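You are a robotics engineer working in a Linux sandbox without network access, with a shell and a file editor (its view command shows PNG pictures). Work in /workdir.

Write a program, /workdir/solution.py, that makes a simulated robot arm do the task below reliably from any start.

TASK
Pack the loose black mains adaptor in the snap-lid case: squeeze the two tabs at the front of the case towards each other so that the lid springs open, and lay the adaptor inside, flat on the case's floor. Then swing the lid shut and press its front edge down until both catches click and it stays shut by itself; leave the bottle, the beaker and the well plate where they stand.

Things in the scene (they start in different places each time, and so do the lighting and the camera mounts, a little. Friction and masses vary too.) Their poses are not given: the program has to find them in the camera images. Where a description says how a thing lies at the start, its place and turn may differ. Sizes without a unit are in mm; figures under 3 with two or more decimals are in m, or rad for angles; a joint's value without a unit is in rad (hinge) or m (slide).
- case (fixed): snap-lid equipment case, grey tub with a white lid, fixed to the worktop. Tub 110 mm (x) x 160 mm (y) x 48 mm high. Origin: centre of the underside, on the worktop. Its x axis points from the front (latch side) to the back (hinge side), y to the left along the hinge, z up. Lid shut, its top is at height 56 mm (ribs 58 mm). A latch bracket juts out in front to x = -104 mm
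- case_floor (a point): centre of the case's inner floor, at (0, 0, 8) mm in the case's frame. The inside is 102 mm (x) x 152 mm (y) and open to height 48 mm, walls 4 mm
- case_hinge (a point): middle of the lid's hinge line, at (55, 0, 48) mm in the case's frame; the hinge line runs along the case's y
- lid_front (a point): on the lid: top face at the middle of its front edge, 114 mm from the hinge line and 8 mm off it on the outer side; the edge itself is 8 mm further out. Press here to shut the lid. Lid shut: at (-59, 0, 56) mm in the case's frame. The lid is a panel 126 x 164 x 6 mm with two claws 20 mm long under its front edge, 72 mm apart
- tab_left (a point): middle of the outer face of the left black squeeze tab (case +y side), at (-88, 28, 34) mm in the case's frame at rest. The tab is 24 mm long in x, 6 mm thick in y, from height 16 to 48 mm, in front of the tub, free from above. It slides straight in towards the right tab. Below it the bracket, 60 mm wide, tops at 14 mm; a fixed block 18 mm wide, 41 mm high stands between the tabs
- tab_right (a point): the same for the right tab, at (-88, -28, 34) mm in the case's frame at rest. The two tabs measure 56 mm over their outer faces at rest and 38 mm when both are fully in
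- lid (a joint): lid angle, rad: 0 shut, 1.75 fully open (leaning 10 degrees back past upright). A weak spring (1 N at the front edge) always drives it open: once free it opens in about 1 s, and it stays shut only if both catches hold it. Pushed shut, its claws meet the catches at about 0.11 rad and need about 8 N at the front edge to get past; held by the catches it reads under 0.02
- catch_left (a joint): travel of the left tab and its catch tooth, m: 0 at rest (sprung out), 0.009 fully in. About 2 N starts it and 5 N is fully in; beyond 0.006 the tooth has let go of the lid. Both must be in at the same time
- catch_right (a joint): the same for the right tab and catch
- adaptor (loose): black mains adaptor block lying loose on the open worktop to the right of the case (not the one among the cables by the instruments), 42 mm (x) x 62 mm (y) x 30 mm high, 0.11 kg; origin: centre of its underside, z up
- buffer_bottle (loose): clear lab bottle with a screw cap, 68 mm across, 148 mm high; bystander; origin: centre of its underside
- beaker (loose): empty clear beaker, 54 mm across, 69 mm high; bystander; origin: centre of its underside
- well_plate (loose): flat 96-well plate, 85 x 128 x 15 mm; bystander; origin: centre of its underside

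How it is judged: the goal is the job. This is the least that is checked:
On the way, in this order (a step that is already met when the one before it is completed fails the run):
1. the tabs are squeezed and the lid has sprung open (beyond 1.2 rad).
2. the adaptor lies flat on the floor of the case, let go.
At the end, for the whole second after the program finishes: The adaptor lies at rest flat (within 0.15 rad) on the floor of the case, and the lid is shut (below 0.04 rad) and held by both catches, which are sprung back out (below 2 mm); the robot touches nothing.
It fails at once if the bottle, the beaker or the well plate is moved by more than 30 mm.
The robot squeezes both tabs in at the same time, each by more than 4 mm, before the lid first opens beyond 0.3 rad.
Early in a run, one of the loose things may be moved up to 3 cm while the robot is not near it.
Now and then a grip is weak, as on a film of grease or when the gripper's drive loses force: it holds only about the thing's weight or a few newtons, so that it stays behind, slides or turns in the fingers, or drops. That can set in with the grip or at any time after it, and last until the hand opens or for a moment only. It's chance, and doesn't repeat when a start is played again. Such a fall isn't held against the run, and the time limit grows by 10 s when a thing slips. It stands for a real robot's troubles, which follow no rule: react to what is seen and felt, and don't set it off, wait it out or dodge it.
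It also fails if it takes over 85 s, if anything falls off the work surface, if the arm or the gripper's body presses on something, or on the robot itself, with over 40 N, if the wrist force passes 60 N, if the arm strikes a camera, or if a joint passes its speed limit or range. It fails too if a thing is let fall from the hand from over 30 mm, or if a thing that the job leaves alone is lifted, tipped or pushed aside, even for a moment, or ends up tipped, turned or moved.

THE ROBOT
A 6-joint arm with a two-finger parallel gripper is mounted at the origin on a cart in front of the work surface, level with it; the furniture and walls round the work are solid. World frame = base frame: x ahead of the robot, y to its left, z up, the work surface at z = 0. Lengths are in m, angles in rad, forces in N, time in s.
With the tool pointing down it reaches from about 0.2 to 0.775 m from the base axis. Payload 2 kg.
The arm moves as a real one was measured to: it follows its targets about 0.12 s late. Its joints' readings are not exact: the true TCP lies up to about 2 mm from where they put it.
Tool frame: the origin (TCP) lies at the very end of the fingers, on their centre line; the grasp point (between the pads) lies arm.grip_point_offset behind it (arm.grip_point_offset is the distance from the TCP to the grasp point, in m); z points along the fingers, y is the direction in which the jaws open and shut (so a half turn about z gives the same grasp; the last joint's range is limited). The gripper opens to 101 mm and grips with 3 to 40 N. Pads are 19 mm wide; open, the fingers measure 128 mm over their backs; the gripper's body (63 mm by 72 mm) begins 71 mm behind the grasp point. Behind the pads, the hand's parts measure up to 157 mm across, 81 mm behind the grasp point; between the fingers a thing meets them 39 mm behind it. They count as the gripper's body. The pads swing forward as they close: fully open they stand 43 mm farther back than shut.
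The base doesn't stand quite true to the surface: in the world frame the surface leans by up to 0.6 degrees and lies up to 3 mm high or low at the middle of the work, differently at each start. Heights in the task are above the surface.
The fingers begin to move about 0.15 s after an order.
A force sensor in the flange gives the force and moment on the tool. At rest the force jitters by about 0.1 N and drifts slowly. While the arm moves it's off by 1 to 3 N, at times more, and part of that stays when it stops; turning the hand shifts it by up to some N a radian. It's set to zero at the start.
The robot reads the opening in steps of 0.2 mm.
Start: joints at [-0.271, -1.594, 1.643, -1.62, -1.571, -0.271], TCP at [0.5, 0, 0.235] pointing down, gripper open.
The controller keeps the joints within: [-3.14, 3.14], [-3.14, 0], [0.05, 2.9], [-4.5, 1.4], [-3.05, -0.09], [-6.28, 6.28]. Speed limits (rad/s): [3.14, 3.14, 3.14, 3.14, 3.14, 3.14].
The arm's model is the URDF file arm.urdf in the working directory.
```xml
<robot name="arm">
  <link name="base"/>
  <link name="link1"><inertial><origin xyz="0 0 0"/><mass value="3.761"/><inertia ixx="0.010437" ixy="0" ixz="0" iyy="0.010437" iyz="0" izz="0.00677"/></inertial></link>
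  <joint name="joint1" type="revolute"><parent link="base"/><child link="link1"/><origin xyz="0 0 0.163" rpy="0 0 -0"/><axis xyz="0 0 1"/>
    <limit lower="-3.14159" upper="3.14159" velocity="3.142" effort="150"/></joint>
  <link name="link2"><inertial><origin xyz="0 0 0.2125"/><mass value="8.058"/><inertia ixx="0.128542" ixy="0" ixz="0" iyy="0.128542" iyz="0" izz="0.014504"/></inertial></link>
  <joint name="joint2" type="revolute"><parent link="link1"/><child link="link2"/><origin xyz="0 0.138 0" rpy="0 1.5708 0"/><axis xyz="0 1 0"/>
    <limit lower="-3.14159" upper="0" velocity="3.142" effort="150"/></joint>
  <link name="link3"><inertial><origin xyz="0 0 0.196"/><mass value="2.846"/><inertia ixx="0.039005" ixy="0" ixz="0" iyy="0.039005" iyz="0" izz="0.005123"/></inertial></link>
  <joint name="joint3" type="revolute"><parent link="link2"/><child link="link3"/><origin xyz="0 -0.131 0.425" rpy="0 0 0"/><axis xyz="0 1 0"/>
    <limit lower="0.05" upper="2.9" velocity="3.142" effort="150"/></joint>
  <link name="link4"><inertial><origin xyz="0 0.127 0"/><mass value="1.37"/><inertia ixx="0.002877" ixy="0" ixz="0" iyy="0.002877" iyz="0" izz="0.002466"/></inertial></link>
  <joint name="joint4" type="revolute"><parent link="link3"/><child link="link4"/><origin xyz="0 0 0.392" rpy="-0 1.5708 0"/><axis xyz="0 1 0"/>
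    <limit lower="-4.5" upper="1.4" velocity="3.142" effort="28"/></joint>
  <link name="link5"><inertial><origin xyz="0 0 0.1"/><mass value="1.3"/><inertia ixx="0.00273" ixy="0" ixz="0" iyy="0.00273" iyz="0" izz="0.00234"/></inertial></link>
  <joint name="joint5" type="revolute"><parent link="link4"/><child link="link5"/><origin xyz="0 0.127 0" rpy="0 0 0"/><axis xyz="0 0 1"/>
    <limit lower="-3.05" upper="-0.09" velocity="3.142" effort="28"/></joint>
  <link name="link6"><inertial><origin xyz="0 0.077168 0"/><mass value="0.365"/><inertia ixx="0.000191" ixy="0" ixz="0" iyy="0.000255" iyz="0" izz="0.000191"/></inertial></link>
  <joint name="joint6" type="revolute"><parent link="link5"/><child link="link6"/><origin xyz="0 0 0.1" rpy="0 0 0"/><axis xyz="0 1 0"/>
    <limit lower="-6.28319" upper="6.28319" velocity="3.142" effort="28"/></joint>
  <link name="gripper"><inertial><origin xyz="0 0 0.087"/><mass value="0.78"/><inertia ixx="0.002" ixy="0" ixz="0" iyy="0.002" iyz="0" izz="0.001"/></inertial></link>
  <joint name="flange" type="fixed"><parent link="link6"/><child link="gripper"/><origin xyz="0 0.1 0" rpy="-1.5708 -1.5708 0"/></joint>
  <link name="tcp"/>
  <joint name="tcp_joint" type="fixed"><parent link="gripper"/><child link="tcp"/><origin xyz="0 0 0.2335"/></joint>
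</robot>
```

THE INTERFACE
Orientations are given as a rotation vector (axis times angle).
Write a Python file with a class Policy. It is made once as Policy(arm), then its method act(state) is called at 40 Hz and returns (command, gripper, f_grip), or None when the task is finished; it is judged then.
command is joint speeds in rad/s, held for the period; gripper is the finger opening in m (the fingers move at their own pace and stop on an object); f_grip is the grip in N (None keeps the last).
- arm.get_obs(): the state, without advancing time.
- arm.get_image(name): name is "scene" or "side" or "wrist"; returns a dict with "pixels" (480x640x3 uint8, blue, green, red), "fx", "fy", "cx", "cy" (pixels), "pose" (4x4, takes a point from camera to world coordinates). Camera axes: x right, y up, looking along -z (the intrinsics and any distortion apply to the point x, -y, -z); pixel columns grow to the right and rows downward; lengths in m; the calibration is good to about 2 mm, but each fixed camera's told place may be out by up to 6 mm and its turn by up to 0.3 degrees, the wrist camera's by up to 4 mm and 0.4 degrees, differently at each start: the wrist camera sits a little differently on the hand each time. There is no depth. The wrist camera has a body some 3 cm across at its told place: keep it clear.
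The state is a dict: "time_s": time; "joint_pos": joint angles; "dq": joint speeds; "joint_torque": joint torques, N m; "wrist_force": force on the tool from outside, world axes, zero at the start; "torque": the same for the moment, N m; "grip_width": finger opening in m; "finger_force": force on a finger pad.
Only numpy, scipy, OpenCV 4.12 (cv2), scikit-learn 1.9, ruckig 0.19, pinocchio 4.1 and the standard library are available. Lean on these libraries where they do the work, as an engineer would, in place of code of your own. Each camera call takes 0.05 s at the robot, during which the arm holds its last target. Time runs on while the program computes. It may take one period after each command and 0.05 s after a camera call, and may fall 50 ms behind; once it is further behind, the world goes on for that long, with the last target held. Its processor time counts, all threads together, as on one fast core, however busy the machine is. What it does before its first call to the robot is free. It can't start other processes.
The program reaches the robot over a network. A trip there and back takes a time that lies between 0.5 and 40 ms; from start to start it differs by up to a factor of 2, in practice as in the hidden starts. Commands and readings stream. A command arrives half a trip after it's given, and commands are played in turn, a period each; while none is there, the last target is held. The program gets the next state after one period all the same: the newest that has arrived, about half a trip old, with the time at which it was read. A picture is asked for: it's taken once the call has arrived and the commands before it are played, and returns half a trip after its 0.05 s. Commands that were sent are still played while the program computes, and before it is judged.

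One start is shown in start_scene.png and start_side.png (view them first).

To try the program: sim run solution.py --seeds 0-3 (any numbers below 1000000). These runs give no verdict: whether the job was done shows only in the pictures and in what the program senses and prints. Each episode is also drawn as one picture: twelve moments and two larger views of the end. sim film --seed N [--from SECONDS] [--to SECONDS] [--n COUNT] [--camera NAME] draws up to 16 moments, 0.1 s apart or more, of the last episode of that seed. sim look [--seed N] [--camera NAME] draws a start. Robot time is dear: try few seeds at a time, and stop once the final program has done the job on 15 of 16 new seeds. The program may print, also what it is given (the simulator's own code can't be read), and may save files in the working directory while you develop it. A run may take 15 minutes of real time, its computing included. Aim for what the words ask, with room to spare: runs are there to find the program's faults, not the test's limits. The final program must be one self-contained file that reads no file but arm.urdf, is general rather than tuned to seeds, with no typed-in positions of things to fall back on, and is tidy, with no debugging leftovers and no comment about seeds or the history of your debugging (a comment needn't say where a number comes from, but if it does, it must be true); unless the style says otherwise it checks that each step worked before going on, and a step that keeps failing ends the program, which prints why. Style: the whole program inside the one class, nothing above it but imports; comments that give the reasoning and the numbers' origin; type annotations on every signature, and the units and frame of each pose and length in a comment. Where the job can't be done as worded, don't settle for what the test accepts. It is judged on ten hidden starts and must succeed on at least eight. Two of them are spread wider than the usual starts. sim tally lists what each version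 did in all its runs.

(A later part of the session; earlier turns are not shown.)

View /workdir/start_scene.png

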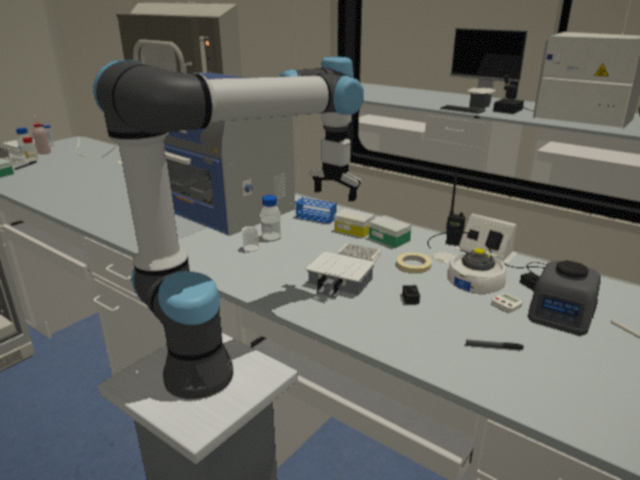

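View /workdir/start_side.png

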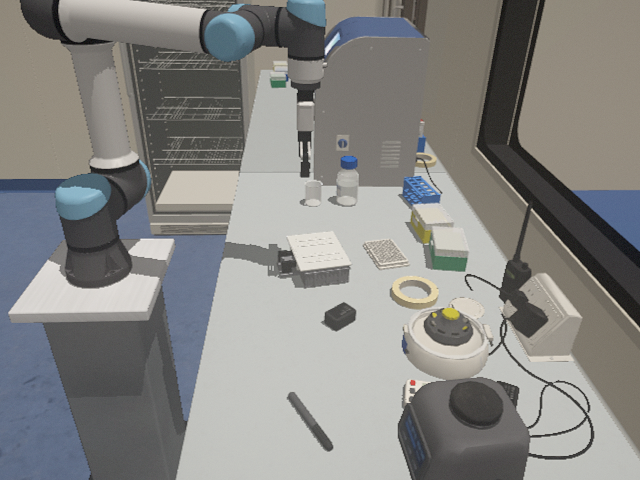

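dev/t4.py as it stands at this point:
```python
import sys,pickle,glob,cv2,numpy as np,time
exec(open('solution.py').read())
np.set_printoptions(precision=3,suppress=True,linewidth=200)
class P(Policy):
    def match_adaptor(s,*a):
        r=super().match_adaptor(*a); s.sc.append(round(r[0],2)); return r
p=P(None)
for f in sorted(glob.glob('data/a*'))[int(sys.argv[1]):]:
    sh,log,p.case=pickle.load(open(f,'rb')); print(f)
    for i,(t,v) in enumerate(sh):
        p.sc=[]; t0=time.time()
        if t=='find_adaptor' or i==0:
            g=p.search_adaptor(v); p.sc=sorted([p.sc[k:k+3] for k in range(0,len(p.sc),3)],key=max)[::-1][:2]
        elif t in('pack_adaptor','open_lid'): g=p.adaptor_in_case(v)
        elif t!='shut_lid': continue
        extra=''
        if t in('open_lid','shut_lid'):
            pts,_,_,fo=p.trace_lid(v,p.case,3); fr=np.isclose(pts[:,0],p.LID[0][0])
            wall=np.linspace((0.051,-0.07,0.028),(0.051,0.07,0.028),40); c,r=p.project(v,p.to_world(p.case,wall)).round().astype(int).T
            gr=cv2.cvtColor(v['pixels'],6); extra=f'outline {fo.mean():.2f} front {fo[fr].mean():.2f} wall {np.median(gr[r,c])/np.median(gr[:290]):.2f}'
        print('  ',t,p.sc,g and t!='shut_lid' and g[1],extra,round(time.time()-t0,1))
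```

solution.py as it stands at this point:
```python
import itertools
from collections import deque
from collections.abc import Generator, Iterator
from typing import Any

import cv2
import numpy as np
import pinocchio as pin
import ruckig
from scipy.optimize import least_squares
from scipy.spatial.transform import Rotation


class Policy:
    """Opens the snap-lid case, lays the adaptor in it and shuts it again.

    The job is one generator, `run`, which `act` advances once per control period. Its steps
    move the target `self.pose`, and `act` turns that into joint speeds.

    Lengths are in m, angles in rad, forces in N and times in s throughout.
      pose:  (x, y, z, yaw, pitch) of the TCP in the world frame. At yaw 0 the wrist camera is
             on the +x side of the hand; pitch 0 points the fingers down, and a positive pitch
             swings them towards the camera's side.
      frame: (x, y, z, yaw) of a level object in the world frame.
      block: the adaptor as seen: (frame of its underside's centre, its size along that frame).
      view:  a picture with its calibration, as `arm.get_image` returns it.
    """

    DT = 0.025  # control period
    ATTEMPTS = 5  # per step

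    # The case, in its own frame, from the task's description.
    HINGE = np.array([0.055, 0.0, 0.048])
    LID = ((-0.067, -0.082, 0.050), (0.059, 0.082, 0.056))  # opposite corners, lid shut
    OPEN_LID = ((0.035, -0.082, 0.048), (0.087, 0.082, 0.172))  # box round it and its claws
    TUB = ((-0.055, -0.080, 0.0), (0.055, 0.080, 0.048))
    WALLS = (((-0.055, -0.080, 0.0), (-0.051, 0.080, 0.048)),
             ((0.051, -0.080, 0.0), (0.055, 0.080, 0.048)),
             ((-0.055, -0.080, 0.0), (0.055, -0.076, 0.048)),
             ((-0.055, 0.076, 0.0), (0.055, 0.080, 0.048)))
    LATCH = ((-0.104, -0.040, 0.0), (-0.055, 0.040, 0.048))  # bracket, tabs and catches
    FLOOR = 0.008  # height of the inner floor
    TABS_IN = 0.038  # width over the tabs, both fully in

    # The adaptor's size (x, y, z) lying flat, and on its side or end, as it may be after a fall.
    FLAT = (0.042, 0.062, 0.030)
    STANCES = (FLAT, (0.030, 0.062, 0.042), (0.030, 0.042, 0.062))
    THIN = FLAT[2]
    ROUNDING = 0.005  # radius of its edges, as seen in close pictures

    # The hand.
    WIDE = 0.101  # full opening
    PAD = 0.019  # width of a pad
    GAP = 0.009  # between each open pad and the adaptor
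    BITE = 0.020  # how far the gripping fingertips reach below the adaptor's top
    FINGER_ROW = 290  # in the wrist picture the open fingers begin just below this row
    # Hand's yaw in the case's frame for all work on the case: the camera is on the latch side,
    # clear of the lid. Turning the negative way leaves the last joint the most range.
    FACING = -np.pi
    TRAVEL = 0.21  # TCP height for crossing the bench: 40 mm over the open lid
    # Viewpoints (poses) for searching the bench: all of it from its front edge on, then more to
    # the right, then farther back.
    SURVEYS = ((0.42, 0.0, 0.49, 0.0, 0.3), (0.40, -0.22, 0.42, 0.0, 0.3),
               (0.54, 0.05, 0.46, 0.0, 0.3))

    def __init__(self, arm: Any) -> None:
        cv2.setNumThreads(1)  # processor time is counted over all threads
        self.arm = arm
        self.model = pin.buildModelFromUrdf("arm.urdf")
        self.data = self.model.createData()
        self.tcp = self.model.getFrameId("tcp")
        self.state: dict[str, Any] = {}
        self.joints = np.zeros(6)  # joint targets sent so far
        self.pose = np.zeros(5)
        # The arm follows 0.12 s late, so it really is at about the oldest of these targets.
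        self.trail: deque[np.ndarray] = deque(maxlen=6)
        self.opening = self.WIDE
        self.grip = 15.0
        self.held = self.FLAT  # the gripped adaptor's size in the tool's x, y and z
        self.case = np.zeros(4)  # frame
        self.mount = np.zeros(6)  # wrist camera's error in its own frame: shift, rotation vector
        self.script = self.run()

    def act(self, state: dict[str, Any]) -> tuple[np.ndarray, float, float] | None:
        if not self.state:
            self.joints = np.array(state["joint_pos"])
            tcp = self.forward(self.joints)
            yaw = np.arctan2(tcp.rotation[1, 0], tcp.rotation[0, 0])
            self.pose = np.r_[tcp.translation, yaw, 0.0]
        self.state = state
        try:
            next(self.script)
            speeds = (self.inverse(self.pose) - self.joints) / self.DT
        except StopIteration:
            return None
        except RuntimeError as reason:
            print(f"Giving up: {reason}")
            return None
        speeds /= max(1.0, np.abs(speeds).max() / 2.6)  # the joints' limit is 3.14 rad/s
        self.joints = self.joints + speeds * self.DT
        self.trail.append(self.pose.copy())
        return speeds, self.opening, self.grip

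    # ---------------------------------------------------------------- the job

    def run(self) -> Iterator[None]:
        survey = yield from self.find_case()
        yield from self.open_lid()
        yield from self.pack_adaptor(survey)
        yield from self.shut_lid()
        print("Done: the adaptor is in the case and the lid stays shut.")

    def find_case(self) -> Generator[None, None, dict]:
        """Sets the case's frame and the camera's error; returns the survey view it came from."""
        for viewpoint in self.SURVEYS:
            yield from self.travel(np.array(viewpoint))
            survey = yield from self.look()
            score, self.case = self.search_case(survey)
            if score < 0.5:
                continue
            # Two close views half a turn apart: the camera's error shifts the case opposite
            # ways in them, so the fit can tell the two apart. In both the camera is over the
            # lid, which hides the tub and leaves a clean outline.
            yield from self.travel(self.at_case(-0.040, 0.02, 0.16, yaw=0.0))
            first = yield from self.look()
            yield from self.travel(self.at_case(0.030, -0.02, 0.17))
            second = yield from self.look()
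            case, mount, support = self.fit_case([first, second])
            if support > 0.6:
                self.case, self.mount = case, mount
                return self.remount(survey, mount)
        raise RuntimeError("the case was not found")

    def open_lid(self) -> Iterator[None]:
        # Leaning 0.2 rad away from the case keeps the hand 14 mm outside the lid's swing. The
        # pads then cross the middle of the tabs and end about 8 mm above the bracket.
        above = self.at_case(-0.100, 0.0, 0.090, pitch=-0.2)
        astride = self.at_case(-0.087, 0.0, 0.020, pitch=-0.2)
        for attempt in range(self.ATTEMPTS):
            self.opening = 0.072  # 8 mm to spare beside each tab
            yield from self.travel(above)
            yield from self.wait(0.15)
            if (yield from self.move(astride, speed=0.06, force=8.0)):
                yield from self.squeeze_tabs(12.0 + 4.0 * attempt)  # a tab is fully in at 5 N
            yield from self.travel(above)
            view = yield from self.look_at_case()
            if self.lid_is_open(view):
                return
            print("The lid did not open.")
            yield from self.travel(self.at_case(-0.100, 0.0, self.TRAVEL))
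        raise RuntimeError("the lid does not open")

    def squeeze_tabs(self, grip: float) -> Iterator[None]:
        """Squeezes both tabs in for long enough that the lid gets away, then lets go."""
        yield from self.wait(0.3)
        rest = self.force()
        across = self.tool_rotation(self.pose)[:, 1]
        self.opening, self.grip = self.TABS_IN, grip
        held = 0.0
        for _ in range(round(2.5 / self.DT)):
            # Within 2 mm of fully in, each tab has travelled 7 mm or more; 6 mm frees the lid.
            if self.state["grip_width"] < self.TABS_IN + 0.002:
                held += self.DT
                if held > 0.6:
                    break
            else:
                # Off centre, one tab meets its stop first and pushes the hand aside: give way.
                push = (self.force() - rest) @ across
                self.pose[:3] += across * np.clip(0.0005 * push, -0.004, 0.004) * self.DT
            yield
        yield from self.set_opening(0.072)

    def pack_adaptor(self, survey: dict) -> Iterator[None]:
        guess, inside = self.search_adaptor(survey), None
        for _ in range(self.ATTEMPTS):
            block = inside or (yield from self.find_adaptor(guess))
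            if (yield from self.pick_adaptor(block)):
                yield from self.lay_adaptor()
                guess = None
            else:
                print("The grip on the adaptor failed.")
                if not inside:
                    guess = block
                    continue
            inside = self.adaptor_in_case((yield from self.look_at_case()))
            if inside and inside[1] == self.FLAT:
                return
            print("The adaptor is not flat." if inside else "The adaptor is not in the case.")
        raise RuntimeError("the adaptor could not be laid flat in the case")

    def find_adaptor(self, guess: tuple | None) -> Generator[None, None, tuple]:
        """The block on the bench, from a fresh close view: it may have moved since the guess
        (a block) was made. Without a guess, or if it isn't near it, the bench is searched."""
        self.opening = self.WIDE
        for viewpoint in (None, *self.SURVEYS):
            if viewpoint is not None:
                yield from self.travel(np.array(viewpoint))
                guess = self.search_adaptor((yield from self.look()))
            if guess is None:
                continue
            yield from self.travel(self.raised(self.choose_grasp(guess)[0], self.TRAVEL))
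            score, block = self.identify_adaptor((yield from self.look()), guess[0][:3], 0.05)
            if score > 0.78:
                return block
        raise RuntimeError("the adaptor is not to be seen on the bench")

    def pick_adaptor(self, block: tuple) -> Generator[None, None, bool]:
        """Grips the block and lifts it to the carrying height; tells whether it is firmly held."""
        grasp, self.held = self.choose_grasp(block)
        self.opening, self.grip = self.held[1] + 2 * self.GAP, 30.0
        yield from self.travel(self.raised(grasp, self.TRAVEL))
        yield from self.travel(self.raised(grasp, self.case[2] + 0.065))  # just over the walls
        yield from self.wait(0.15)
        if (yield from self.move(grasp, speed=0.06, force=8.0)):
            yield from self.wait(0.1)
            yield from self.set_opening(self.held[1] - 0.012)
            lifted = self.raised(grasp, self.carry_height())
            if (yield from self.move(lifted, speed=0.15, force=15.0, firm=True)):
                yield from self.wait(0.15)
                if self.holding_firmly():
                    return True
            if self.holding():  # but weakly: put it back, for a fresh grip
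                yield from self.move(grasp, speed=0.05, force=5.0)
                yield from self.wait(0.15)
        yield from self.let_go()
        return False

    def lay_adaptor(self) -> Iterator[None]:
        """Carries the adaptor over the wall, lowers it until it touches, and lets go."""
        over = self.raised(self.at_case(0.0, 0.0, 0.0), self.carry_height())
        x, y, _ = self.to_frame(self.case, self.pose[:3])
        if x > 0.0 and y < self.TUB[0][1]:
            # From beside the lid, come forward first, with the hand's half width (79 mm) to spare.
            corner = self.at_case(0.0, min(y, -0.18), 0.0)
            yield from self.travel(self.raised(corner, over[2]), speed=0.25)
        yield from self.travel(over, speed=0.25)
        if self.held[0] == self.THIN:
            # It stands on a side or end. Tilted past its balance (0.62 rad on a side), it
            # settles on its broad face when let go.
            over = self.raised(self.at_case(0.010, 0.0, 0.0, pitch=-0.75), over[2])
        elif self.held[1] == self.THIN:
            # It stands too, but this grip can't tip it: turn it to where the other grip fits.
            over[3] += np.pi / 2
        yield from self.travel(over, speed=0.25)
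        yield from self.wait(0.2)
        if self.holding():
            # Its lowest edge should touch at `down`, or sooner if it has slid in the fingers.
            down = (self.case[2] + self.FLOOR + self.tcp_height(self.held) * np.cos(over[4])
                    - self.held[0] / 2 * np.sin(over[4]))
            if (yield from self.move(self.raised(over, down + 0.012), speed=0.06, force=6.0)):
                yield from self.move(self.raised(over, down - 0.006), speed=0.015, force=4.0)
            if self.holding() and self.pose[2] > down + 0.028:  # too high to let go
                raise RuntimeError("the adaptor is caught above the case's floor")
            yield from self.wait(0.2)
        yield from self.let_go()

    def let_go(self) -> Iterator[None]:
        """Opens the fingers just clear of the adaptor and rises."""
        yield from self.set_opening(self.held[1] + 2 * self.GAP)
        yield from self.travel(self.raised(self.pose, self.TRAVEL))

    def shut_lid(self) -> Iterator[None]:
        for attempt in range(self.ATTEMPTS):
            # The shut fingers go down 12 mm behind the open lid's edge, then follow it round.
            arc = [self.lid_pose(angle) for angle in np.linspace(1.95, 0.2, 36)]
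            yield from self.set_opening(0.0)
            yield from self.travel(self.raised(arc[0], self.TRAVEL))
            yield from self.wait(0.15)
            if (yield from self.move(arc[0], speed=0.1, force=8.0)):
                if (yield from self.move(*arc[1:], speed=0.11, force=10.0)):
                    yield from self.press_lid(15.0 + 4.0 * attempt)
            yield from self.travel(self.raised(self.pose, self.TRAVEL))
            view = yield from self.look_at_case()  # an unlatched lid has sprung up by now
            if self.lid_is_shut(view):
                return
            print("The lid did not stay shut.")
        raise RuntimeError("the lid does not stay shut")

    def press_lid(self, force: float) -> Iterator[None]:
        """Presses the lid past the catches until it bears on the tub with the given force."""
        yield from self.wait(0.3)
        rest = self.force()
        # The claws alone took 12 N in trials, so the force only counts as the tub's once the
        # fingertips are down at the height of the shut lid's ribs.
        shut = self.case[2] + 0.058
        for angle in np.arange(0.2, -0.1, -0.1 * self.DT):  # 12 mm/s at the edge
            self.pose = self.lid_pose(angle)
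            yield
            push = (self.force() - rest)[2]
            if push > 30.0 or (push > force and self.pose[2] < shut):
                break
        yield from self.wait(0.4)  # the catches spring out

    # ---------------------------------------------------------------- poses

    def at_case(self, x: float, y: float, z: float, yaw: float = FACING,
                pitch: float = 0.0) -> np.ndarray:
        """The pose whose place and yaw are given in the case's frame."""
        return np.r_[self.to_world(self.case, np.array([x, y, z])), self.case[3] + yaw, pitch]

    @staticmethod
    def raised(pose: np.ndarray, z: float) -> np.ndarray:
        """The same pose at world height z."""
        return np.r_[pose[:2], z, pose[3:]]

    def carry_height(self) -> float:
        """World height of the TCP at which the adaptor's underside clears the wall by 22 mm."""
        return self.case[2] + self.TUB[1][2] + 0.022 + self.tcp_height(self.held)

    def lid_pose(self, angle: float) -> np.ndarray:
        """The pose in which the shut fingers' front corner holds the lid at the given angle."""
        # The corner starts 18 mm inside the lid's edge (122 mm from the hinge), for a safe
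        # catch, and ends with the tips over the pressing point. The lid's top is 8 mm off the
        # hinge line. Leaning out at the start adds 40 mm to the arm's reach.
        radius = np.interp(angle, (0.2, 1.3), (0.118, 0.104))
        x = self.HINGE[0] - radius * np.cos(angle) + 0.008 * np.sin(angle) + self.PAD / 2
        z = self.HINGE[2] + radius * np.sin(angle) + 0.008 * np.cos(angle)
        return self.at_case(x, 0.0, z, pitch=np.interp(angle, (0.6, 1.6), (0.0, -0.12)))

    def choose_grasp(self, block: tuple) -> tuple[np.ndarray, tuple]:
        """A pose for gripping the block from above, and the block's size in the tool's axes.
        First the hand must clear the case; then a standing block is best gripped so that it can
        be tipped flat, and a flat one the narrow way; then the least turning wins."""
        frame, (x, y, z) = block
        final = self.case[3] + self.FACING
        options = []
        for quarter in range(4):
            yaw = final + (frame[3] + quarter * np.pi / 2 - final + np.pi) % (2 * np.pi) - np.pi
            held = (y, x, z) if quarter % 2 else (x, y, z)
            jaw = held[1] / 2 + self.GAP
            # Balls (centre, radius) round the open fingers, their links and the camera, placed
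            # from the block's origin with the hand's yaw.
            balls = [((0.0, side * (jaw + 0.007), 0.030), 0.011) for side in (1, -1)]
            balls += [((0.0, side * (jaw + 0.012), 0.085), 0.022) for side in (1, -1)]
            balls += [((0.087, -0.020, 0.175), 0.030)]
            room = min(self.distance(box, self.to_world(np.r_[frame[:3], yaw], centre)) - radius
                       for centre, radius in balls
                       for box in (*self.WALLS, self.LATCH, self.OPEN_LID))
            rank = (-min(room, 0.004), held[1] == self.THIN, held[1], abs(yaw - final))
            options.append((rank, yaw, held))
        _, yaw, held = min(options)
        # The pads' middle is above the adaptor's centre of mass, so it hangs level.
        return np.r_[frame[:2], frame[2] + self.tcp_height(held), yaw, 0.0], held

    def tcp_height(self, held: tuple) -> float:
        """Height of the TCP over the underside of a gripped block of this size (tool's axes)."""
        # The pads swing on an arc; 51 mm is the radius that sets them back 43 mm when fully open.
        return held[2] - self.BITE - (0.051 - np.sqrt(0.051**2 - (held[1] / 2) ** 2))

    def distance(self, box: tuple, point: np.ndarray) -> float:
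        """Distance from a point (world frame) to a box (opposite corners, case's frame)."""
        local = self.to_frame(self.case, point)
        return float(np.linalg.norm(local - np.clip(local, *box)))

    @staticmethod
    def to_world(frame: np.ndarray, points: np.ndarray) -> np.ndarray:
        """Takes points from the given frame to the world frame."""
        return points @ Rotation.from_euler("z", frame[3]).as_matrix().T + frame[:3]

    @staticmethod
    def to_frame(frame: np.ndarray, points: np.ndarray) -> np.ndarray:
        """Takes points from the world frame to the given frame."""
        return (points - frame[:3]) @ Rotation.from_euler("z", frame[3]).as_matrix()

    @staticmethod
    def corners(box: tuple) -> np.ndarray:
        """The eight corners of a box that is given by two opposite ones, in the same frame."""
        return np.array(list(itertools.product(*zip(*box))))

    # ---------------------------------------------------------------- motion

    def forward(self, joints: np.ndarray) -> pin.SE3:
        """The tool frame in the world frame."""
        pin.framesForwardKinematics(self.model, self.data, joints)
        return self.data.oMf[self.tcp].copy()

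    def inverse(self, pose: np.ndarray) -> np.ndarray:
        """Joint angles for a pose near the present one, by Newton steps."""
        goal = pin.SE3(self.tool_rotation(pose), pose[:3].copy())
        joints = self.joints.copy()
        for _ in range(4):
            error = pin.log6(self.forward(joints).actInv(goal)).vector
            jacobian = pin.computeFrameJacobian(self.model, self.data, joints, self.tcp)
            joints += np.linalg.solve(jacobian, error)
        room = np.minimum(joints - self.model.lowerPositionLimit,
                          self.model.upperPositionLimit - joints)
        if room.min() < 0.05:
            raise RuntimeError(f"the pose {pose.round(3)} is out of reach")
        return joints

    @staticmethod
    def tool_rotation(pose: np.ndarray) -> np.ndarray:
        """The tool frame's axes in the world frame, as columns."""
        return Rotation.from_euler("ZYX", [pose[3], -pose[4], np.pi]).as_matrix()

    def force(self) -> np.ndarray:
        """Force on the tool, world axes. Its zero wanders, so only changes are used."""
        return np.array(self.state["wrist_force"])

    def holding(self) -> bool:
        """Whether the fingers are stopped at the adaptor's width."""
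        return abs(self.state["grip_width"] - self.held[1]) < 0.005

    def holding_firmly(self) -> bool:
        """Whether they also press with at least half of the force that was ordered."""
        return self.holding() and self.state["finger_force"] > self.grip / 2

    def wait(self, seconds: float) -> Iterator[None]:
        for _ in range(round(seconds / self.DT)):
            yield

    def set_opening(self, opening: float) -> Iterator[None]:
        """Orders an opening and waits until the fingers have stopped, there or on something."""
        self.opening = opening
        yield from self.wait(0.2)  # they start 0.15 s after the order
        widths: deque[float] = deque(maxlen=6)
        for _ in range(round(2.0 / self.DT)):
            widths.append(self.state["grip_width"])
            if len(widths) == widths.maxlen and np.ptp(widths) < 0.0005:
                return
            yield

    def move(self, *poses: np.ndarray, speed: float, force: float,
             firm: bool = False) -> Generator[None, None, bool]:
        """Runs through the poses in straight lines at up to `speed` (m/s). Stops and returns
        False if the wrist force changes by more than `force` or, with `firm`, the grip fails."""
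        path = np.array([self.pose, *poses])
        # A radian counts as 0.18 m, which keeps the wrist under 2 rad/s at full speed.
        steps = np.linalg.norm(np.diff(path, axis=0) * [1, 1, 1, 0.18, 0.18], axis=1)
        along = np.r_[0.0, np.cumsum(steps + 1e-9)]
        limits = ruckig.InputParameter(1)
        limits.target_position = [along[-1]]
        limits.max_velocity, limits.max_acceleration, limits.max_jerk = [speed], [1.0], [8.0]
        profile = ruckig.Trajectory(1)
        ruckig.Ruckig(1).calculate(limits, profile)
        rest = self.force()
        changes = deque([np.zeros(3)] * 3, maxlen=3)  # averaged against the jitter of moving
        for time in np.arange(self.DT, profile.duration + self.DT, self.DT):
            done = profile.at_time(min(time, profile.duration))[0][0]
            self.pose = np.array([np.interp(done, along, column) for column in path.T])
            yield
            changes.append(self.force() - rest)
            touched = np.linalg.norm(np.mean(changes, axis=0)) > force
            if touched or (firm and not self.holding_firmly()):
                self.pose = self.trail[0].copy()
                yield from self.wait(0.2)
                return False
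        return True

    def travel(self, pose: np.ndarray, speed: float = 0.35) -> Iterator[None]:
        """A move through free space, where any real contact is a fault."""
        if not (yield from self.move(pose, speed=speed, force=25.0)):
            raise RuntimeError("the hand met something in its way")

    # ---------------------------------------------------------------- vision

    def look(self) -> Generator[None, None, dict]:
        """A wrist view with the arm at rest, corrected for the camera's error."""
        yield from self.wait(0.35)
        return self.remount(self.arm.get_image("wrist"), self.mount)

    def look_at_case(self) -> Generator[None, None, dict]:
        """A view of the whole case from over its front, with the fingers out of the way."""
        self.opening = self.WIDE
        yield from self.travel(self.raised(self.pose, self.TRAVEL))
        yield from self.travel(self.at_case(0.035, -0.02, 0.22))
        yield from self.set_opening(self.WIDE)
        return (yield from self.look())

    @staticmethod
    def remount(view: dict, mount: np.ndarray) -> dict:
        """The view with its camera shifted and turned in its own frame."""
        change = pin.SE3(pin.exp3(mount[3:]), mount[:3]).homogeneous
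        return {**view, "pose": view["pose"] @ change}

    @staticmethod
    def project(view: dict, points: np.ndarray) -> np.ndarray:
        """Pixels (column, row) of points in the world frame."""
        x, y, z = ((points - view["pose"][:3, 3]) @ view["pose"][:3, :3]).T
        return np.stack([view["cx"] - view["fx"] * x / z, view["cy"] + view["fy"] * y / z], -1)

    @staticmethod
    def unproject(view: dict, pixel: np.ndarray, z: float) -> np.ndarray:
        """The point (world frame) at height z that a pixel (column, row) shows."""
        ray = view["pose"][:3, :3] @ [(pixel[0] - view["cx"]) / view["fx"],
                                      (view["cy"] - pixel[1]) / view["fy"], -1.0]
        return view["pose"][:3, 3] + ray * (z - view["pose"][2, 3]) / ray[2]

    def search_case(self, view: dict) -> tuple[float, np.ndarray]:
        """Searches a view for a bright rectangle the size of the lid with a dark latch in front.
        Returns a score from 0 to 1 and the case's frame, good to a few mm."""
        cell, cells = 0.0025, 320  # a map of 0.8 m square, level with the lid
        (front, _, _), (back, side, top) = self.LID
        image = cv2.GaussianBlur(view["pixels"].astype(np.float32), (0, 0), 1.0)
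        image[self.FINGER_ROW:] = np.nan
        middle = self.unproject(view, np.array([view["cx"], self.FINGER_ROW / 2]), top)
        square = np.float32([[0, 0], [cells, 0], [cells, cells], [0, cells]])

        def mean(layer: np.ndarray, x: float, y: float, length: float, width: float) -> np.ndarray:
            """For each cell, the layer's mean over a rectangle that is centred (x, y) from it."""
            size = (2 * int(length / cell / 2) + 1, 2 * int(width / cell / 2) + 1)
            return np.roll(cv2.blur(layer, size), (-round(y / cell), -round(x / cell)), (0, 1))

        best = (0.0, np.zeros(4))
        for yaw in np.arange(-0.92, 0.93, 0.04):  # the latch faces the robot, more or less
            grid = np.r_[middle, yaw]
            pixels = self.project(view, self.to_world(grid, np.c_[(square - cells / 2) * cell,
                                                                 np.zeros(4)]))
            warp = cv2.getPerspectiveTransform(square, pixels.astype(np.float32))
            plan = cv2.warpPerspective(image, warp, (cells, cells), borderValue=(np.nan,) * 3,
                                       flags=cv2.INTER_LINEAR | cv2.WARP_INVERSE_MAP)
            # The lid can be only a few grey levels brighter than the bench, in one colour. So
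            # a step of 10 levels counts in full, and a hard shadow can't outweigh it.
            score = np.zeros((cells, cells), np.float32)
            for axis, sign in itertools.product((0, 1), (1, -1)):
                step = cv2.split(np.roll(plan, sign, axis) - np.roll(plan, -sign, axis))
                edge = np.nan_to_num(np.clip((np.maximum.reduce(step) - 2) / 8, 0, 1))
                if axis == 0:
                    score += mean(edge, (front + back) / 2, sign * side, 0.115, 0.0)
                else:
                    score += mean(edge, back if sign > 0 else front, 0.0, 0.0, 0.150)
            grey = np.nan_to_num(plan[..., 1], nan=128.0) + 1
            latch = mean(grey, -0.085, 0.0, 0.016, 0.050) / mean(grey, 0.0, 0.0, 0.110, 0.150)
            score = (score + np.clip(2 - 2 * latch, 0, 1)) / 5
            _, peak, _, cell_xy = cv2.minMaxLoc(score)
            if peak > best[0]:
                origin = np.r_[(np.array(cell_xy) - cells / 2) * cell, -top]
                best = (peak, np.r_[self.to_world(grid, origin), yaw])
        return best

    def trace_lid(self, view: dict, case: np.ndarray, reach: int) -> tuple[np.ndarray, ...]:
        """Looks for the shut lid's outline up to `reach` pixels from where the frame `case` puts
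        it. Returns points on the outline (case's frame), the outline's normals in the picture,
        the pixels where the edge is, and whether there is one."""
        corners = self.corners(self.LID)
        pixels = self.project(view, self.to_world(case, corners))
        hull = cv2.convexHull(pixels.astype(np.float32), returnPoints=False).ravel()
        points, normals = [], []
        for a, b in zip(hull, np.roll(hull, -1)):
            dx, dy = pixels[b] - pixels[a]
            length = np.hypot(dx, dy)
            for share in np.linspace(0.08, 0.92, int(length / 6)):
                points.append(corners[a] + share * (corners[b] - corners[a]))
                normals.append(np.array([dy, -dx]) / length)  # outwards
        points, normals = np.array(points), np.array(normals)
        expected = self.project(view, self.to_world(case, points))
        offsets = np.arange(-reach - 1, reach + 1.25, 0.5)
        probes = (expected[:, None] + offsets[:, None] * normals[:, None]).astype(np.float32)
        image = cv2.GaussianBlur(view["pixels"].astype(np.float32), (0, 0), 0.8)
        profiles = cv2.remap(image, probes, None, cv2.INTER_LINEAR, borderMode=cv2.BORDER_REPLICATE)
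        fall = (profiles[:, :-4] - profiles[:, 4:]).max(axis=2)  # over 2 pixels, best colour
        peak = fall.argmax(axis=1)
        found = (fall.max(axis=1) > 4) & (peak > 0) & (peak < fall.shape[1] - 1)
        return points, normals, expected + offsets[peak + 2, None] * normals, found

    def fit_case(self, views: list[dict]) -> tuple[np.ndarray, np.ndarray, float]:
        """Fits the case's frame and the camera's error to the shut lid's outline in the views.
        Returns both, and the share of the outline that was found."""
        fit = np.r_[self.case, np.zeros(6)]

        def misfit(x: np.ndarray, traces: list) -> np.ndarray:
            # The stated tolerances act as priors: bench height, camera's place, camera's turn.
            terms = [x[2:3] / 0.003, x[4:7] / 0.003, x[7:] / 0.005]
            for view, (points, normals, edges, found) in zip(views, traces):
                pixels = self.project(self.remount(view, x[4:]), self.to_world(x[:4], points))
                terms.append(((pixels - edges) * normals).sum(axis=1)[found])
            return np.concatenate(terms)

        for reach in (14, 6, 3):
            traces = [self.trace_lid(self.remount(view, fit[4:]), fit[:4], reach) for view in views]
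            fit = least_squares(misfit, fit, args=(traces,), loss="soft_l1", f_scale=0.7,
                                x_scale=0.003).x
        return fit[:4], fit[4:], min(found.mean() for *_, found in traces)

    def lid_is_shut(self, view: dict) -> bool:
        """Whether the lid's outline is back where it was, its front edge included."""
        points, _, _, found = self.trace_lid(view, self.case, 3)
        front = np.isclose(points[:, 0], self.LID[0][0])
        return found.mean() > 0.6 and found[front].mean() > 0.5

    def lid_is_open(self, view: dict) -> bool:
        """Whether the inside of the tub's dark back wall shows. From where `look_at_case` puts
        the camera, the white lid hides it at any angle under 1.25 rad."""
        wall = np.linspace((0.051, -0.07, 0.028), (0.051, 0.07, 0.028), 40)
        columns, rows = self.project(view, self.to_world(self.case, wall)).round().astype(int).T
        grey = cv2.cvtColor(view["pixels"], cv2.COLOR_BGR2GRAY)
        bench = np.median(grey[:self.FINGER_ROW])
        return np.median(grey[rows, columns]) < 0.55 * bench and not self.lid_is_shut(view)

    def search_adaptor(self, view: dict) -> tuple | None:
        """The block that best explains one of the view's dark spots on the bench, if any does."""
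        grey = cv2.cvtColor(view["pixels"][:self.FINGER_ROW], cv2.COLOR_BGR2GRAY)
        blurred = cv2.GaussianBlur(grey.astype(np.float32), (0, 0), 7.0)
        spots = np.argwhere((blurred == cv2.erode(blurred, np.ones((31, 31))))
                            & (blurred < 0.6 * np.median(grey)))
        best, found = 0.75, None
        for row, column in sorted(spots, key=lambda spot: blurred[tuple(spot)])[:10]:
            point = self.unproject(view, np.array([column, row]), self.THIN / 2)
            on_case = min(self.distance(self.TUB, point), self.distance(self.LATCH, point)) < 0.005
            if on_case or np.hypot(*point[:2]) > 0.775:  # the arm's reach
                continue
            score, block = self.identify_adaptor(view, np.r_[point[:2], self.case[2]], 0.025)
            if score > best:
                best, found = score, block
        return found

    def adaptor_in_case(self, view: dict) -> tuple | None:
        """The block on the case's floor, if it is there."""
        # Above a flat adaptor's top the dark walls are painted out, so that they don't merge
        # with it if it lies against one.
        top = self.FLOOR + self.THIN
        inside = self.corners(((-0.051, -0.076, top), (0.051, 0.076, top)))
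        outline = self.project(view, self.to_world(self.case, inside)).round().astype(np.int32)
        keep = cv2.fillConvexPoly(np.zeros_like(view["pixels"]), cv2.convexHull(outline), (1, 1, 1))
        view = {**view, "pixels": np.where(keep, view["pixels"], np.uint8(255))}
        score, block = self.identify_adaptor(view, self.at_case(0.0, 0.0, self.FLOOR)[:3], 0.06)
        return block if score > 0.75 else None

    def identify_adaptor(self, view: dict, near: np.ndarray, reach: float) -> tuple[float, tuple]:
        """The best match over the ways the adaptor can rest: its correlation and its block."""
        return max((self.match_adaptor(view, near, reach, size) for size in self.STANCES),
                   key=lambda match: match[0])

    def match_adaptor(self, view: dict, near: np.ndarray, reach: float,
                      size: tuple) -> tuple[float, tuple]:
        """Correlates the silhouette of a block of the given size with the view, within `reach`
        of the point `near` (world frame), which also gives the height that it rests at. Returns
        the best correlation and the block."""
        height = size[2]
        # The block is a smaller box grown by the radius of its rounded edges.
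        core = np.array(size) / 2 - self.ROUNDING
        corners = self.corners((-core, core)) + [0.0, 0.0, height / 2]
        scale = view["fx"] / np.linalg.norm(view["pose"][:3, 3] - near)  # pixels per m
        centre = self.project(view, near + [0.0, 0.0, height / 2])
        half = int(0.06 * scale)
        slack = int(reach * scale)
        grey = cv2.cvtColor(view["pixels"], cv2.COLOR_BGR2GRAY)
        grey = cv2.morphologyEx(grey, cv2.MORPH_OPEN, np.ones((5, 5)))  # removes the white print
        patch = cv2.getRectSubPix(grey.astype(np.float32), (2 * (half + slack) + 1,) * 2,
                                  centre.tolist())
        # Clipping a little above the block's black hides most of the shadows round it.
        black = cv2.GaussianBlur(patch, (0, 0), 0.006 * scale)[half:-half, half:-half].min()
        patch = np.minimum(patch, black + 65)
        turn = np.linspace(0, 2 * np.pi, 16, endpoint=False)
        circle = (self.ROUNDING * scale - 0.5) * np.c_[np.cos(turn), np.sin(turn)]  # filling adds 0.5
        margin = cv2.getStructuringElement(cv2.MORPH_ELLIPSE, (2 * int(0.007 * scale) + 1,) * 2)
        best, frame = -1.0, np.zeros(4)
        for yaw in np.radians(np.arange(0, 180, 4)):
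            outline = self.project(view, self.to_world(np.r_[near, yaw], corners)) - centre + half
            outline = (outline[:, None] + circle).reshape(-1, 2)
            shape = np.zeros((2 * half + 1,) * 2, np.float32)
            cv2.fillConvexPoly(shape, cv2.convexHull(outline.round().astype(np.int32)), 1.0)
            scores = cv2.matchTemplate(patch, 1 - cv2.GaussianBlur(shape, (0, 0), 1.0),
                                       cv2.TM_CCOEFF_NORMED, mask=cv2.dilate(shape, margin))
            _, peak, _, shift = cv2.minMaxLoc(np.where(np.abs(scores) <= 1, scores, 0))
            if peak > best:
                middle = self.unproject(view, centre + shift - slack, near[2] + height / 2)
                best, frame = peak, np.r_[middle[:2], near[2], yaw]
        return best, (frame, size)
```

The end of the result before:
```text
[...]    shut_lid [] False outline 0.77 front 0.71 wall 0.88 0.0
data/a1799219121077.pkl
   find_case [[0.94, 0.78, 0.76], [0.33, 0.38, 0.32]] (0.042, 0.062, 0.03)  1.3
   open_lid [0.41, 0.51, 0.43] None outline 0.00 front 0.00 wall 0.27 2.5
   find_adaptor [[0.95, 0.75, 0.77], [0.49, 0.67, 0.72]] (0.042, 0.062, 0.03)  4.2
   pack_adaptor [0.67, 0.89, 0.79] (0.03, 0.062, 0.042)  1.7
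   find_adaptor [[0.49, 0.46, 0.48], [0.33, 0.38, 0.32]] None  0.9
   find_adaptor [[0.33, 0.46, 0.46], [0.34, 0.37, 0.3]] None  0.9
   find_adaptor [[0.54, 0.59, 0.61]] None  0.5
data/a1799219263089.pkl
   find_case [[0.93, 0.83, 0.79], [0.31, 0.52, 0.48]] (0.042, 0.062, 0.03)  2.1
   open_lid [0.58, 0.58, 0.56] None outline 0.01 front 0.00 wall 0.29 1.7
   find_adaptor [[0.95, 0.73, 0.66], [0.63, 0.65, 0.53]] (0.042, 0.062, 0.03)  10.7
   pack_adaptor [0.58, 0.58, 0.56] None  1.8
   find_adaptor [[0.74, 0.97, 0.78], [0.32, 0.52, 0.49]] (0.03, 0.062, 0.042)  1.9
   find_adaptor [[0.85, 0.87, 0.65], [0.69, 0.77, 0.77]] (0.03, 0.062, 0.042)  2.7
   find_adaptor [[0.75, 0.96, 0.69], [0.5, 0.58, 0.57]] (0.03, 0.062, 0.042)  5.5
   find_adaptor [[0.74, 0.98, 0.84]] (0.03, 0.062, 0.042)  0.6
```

```bash
cd /workdir; python3 - <<'E'
s=open('solution.py').read()
def rep(a,b):
    global s
    assert s.count(a)==1,a
    s=s.replace(a,b)
def between(a,b,new):
    global s
    i=s.index(a);j=s.index(b,i) if b else len(s);s=s[:i]+new+s[j:]
rep('''        yield from self.open_lid()
        yield from self.pack_adaptor(survey)''','''        empty = yield from self.open_lid()
        yield from self.pack_adaptor(survey, empty)''')
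rep('''    def open_lid(self) -> Iterator[None]:
''','''    def open_lid(self) -> Generator[None, None, dict]:
        """Squeezes the tabs until the lid has sprung open; returns a view of the empty case."""
''')
rep('''            if self.lid_is_open(view):
                return
''','''            if self.lid_is_open(view):
                return view
''')
rep('''    def pack_adaptor(self, survey: dict) -> Iterator[None]:
''','''    def pack_adaptor(self, survey: dict, empty: dict) -> Iterator[None]:
        """Fetches the adaptor from wherever it is until it is seen flat on the case's floor."""
''')
rep("self.adaptor_in_case((yield from self.look_at_case()))","self.adaptor_in_case((yield from self.look_at_case()), empty)")
rep("support > 0.6","support > 0.5")
rep("found.mean() > 0.6 and found[front].mean() > 0.5","found.mean() > 0.5 and found[front].mean() > 0.4")
rep("[:10]:","[:8]:")
rep('''            if score > best:
                best, found = score, block
''','''            if score > best:
                best, found = score, block
            if best > 0.88:  # nothing but the adaptor has scored so high in trials
                break
''')
between("    def adaptor_in_case","        # Above a flat",'''    def adaptor_in_case(self, view: dict, empty: dict) -> tuple | None:
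        """The block on the case's floor, if it is there. `empty` is the same view without it."""
''')
between('''        view = {**view, "pixels": np.where(keep''',None,'''        painted = {**view, "pixels": np.where(keep, view["pixels"], np.uint8(255))}
        score, block = self.identify_adaptor(painted, self.at_case(0, 0, self.FLOOR)[:3], 0.06)
        # The arm's shadow can have a block's shape, but it is there in the empty view too.
        centre = self.project(view, block[0][:3] + [0.0, 0.0, block[1][2] / 2]).tolist()
        now, before = (np.median(cv2.getRectSubPix(each["pixels"], (25, 25), centre))
                       for each in (view, empty))
        return block if score > 0.7 and now < 0.75 * before else None

    def identify_adaptor(self, view: dict, near: np.ndarray, reach: float) -> tuple[float, tuple]:
        """Correlates the adaptor's silhouette, in every stance and yaw, with the view within
        `reach` of the point `near` (world frame), which also gives the height that it rests at.
        Returns the best correlation and its block."""
        scale = 600.0  # cells per m: good to 1 mm, and quick
        zoom = scale * np.linalg.norm(view["pose"][:3, 3] - near) / view["fx"]  # cells per pixel
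        half, slack = int(0.055 * scale), int(reach * scale)  # of the template and of its shift
        centre = self.project(view, near + [0.0, 0.0, self.THIN / 2])
        grey = cv2.cvtColor(view["pixels"], cv2.COLOR_BGR2GRAY)
        grey = cv2.morphologyEx(grey, cv2.MORPH_OPEN, np.ones((5, 5)))  # removes the white print
        crop = np.c_[zoom * np.eye(2), half + slack - zoom * centre]
        patch = cv2.warpAffine(grey.astype(np.float32), crop, (2 * (half + slack) + 1,) * 2,
                               borderMode=cv2.BORDER_REPLICATE)
        # Clipping a little above the block's black hides most of the shadows round it.
        black = cv2.GaussianBlur(patch, (0, 0), 0.006 * scale)[half:-half, half:-half].min()
        patch = np.minimum(patch, black + 65)
        best = (-1.0, (np.r_[near, 0.0], self.FLAT))
        for size, yaw in itertools.product(self.STANCES, np.radians(np.arange(0, 180, 5))):
            # The block is a smaller box grown by the radius of its rounded edges.
            middle = near + [0.0, 0.0, size[2] / 2]
            core = np.array(size) / 2 - self.ROUNDING
            pixels = self.project(view, self.to_world(np.r_[middle, yaw],
                                                      self.corners((-core, core))))
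            outside = self.hull_distance((pixels - pixels.mean(axis=0)) * zoom + half, 2 * half + 1)
            outside -= self.ROUNDING * scale
            # Only the block and a 7 mm band round it count, so neighbours don't disturb.
            scores = cv2.matchTemplate(patch, np.clip(outside / 1.5 + 0.5, 0, 1),
                                       cv2.TM_CCOEFF_NORMED,
                                       mask=np.uint8(outside < 0.007 * scale))
            _, peak, _, shift = cv2.minMaxLoc(np.where(np.abs(scores) <= 1, scores, 0))
            if peak > best[0]:
                seen = self.unproject(view, centre + (np.array(shift) - slack) / zoom, middle[2])
                best = (peak, (np.r_[seen[:2], near[2], yaw], size))
        return best

    @staticmethod
    def hull_distance(points: np.ndarray, cells: int) -> np.ndarray:
        """For a square grid, each cell's distance (in cells) from the points' convex hull."""
        fine = 3  # drawn finer, since a filled polygon comes out half a cell too large
        drawing = np.ones((fine * cells,) * 2, np.uint8)
        cv2.fillConvexPoly(drawing, cv2.convexHull((points * fine).round().astype(np.int32)), 0)
        return cv2.distanceTransform(drawing, cv2.DIST_L2, 5)[::fine, ::fine] / fine
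''')
open('solution.py','w').write(s)
E
cat > dev/t4.py <<'E'
import sys,pickle,glob,cv2,numpy as np,time
exec(open('solution.py').read())
np.set_printoptions(precision=4,suppress=True,linewidth=200)
class P(Policy):
    def identify_adaptor(s,*a):
        t=time.time(); r=super().identify_adaptor(*a); s.t+=time.time()-t; s.last=r[1]
        o=[]
        for z in Policy.STANCES: s.STANCES=(z,); o.append(round(super().identify_adaptor(*a)[0],2))
        s.STANCES=Policy.STANCES; s.sc.append(o); return r
p=P(None)
for f in sorted(glob.glob('data/a*'))[int(sys.argv[1]):]:
    sh,log,p.case=pickle.load(open(f,'rb')); print(f)
    for i,(t,v) in enumerate(sh):
        p.sc=[]; p.t=0; ex=''
        if t=='open_lid': e=v
        if t=='find_adaptor' or i==0:
            g=p.search_adaptor(v); p.sc=sorted(p.sc,key=max)[::-1][:2]
        elif t=='pack_adaptor':
            g=p.adaptor_in_case(v,e); c=p.project(v,p.last[0][:3]+[0,0,.015]).tolist()
            ex=[float(np.median(cv2.getRectSubPix(x['pixels'],(25,25),c))) for x in(v,e)]
        else: continue
        print('  ',t,p.sc,g and (g[0],g[1][2]),ex,round(p.t,1))
E
python3 dev/t4.py 1
```

```text
data/a1799217792151.pkl
   find_case [[0.93, 0.69, 0.77]] (array([ 0.4523, -0.1524, -0.0012,  2.5307]), 0.03)  0.6
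   find_adaptor [[0.92, 0.7, 0.73]] (array([ 0.4686, -0.1423, -0.0012,  2.4435]), 0.03)  0.4
   pack_adaptor [[0.91, 0.69, 0.73]] (array([ 0.579 , -0.0308,  0.0068,  1.309 ]), 0.03) [19.0, 139.0] 0.7
data/a1799217806674.pkl
   find_case [[0.95, 0.82, 0.71]] (array([ 0.4742, -0.3391, -0.0014,  0.7854]), 0.03)  0.4
   find_adaptor [[0.96, 0.72, 0.76]] (array([ 0.4978, -0.354 , -0.0014,  0.7854]), 0.03)  0.4
   pack_adaptor [[0.92, 0.75, 0.73]] (array([0.5724, 0.2282, 0.0066, 1.9199]), 0.03) [39.0, 119.0] 0.7
data/a1799218310852.pkl
   find_case [[0.54, 0.55, 0.54], [0.38, 0.51, 0.47]] None  2.0
   find_adaptor [[0.65, 0.54, 0.54], [0.29, 0.33, 0.34]] None  1.0
   find_adaptor [[0.65, 0.56, 0.58], [0.63, 0.6, 0.55]] None  1.4
   find_adaptor [[0.75, 0.69, 0.72], [0.4, 0.43, 0.27]] None  0.8
data/a1799218365772.pkl
   find_case [[0.94, 0.76, 0.77]] (array([ 0.3883, -0.3559, -0.0009,  2.3562]), 0.03)  0.4
   find_adaptor [[0.95, 0.73, 0.71], [0.61, 0.63, 0.58]] (array([ 0.4095, -0.365 , -0.0009,  2.3562]), 0.03)  2.3
   pack_adaptor [[0.9, 0.73, 0.7]] (array([0.6203, 0.1886, 0.0071, 1.8326]), 0.03) [36.0, 152.0] 0.9
data/a1799218366274.pkl
   find_case [[0.94, 0.7, 0.77]] (array([ 0.4458, -0.303 ,  0.0007,  0.2618]), 0.03)  0.4
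   find_adaptor [[0.96, 0.74, 0.76]] (array([ 0.4514, -0.2721,  0.0007,  0.2618]), 0.03)  0.4
   pack_adaptor [[0.89, 0.7, 0.68]] (array([0.5625, 0.1408, 0.0087, 1.309 ]), 0.03) [24.0, 148.0] 0.7
data/a1799218371757.pkl
   find_case [[0.95, 0.71, 0.75]] (array([ 0.5777, -0.3014,  0.0014,  0.3491]), 0.03)  0.5
   find_adaptor [[0.93, 0.71, 0.74]] (array([ 0.5931, -0.3192,  0.0014,  0.3491]), 0.03)  0.4
   pack_adaptor [[0.93, 0.7, 0.71]] (array([0.6133, 0.202 , 0.0094, 1.309 ]), 0.03) [20.0, 122.0] 0.7
data/a1799218417113.pkl
   find_case [[0.91, 0.83, 0.66]] (array([ 0.4231, -0.325 , -0.0008,  0.9599]), 0.03)  0.4
   find_adaptor [[0.89, 0.67, 0.79]] (array([ 0.4491, -0.3206, -0.0008,  0.9599]), 0.03)  0.4
   pack_adaptor [[0.96, 0.73, 0.76]] (array([0.5331, 0.2238, 0.0072, 1.4835]), 0.03) [12.0, 92.0] 0.6
data/a1799218496741.pkl
   find_case [[0.92, 0.72, 0.72]] (array([ 0.5265, -0.3937, -0.0018,  0.3491]), 0.03)  0.5
   find_adaptor [[0.95, 0.75, 0.72]] (array([ 0.5457, -0.4038, -0.0018,  0.3491]), 0.03)  0.5
   find_adaptor [[0.94, 0.74, 0.73]] (array([ 0.5463, -0.4047, -0.0018,  0.3491]), 0.03)  0.4
   pack_adaptor [[0.9, 0.7, 0.75]] (array([0.6433, 0.0173, 0.0062, 1.8326]), 0.03) [21.0, 154.0] 0.7
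data/a1799218786938.pkl
   find_case [[0.86, 0.74, 0.78], [0.54, 0.6, 0.58]] (array([ 0.3755, -0.1974, -0.0033,  1.7453]), 0.03)  1.6
   find_adaptor [[0.89, 0.69, 0.72]] (array([ 0.3439, -0.1883, -0.0033,  1.7453]), 0.03)  0.4
   pack_adaptor [[0.48, 0.48, 0.49]] None [114.0, 114.0] 0.6
   find_adaptor [[0.84, 0.74, 0.73], [0.52, 0.47, 0.52]] (array([ 0.4432, -0.0244, -0.0033,  1.6581]), 0.03)  2.4
   find_adaptor [[0.89, 0.66, 0.75]] (array([ 0.4439, -0.0264, -0.0033,  1.6581]), 0.03)  0.4
   pack_adaptor [[0.92, 0.71, 0.73]] (array([0.5564, 0.1269, 0.0047, 1.3963]), 0.03) [18.0, 116.0] 0.6
data/a1799218992925.pkl
   find_case [[0.89, 0.74, 0.79]] (array([ 0.4547, -0.1336, -0.0001,  1.4835]), 0.03)  0.4
   find_adaptor [[0.95, 0.7, 0.73]] (array([ 0.4418, -0.1435, -0.0001,  1.3963]), 0.03)  0.4
   pack_adaptor [[0.59, 0.58, 0.53]] None [66.0, 63.0] 0.7
   find_adaptor [[0.92, 0.69, 0.71]] (array([ 0.5331,  0.0541, -0.0001,  1.3963]), 0.03)  0.4
   find_adaptor [[0.82, 0.69, 0.68], [0.56, 0.59, 0.59]] (array([ 0.535 ,  0.0548, -0.0001,  1.3963]), 0.03)  2.4
   find_adaptor [[0.83, 0.7, 0.68], [0.74, 0.78, 0.68]] (array([ 0.5343,  0.0551, -0.0001,  1.3963]), 0.03)  2.6
   pack_adaptor [[0.96, 0.77, 0.7]] (array([0.5498, 0.1549, 0.0079, 2.9671]), 0.03) [9.0, 67.0] 0.8
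data/a1799219121077.pkl
   find_case [[0.94, 0.74, 0.74]] (array([ 0.6126, -0.184 , -0.0027,  1.0472]), 0.03)  0.6
   find_adaptor [[0.96, 0.73, 0.77]] (array([ 0.6271, -0.173 , -0.0027,  1.0472]), 0.03)  0.6
   pack_adaptor [[0.66, 0.89, 0.78]] (array([0.6018, 0.0488, 0.0053, 1.0472]), 0.042) [48.0, 153.0] 0.8
   find_adaptor [[0.48, 0.43, 0.46], [0.34, 0.38, 0.34]] None  1.1
   find_adaptor [[0.33, 0.36, 0.3]] None  0.5
   find_adaptor [] None  0
data/a1799219263089.pkl
   find_case [[0.92, 0.79, 0.78]] (array([ 0.4471, -0.2743, -0.0009,  1.4835]), 0.03)  0.6
   find_adaptor [[0.94, 0.73, 0.69]] (array([ 0.4541, -0.301 , -0.0009,  1.4835]), 0.03)  0.6
   pack_adaptor [[0.57, 0.57, 0.56]] None [84.0, 79.0] 0.8
   find_adaptor [[0.72, 0.96, 0.77]] (array([ 0.4943,  0.0314, -0.0009,  1.5708]), 0.042)  0.6
   find_adaptor [[0.86, 0.86, 0.64], [0.74, 0.75, 0.77]] (array([ 0.4946,  0.0311, -0.0009,  1.4835]), 0.042)  1.7
   find_adaptor [[0.75, 0.95, 0.69]] (array([ 0.4948,  0.0305, -0.0009,  1.4835]), 0.042)  0.4
   find_adaptor [[0.71, 0.96, 0.84]] (array([ 0.4951,  0.0308, -0.0009,  1.5708]), 0.042)  0.4
```

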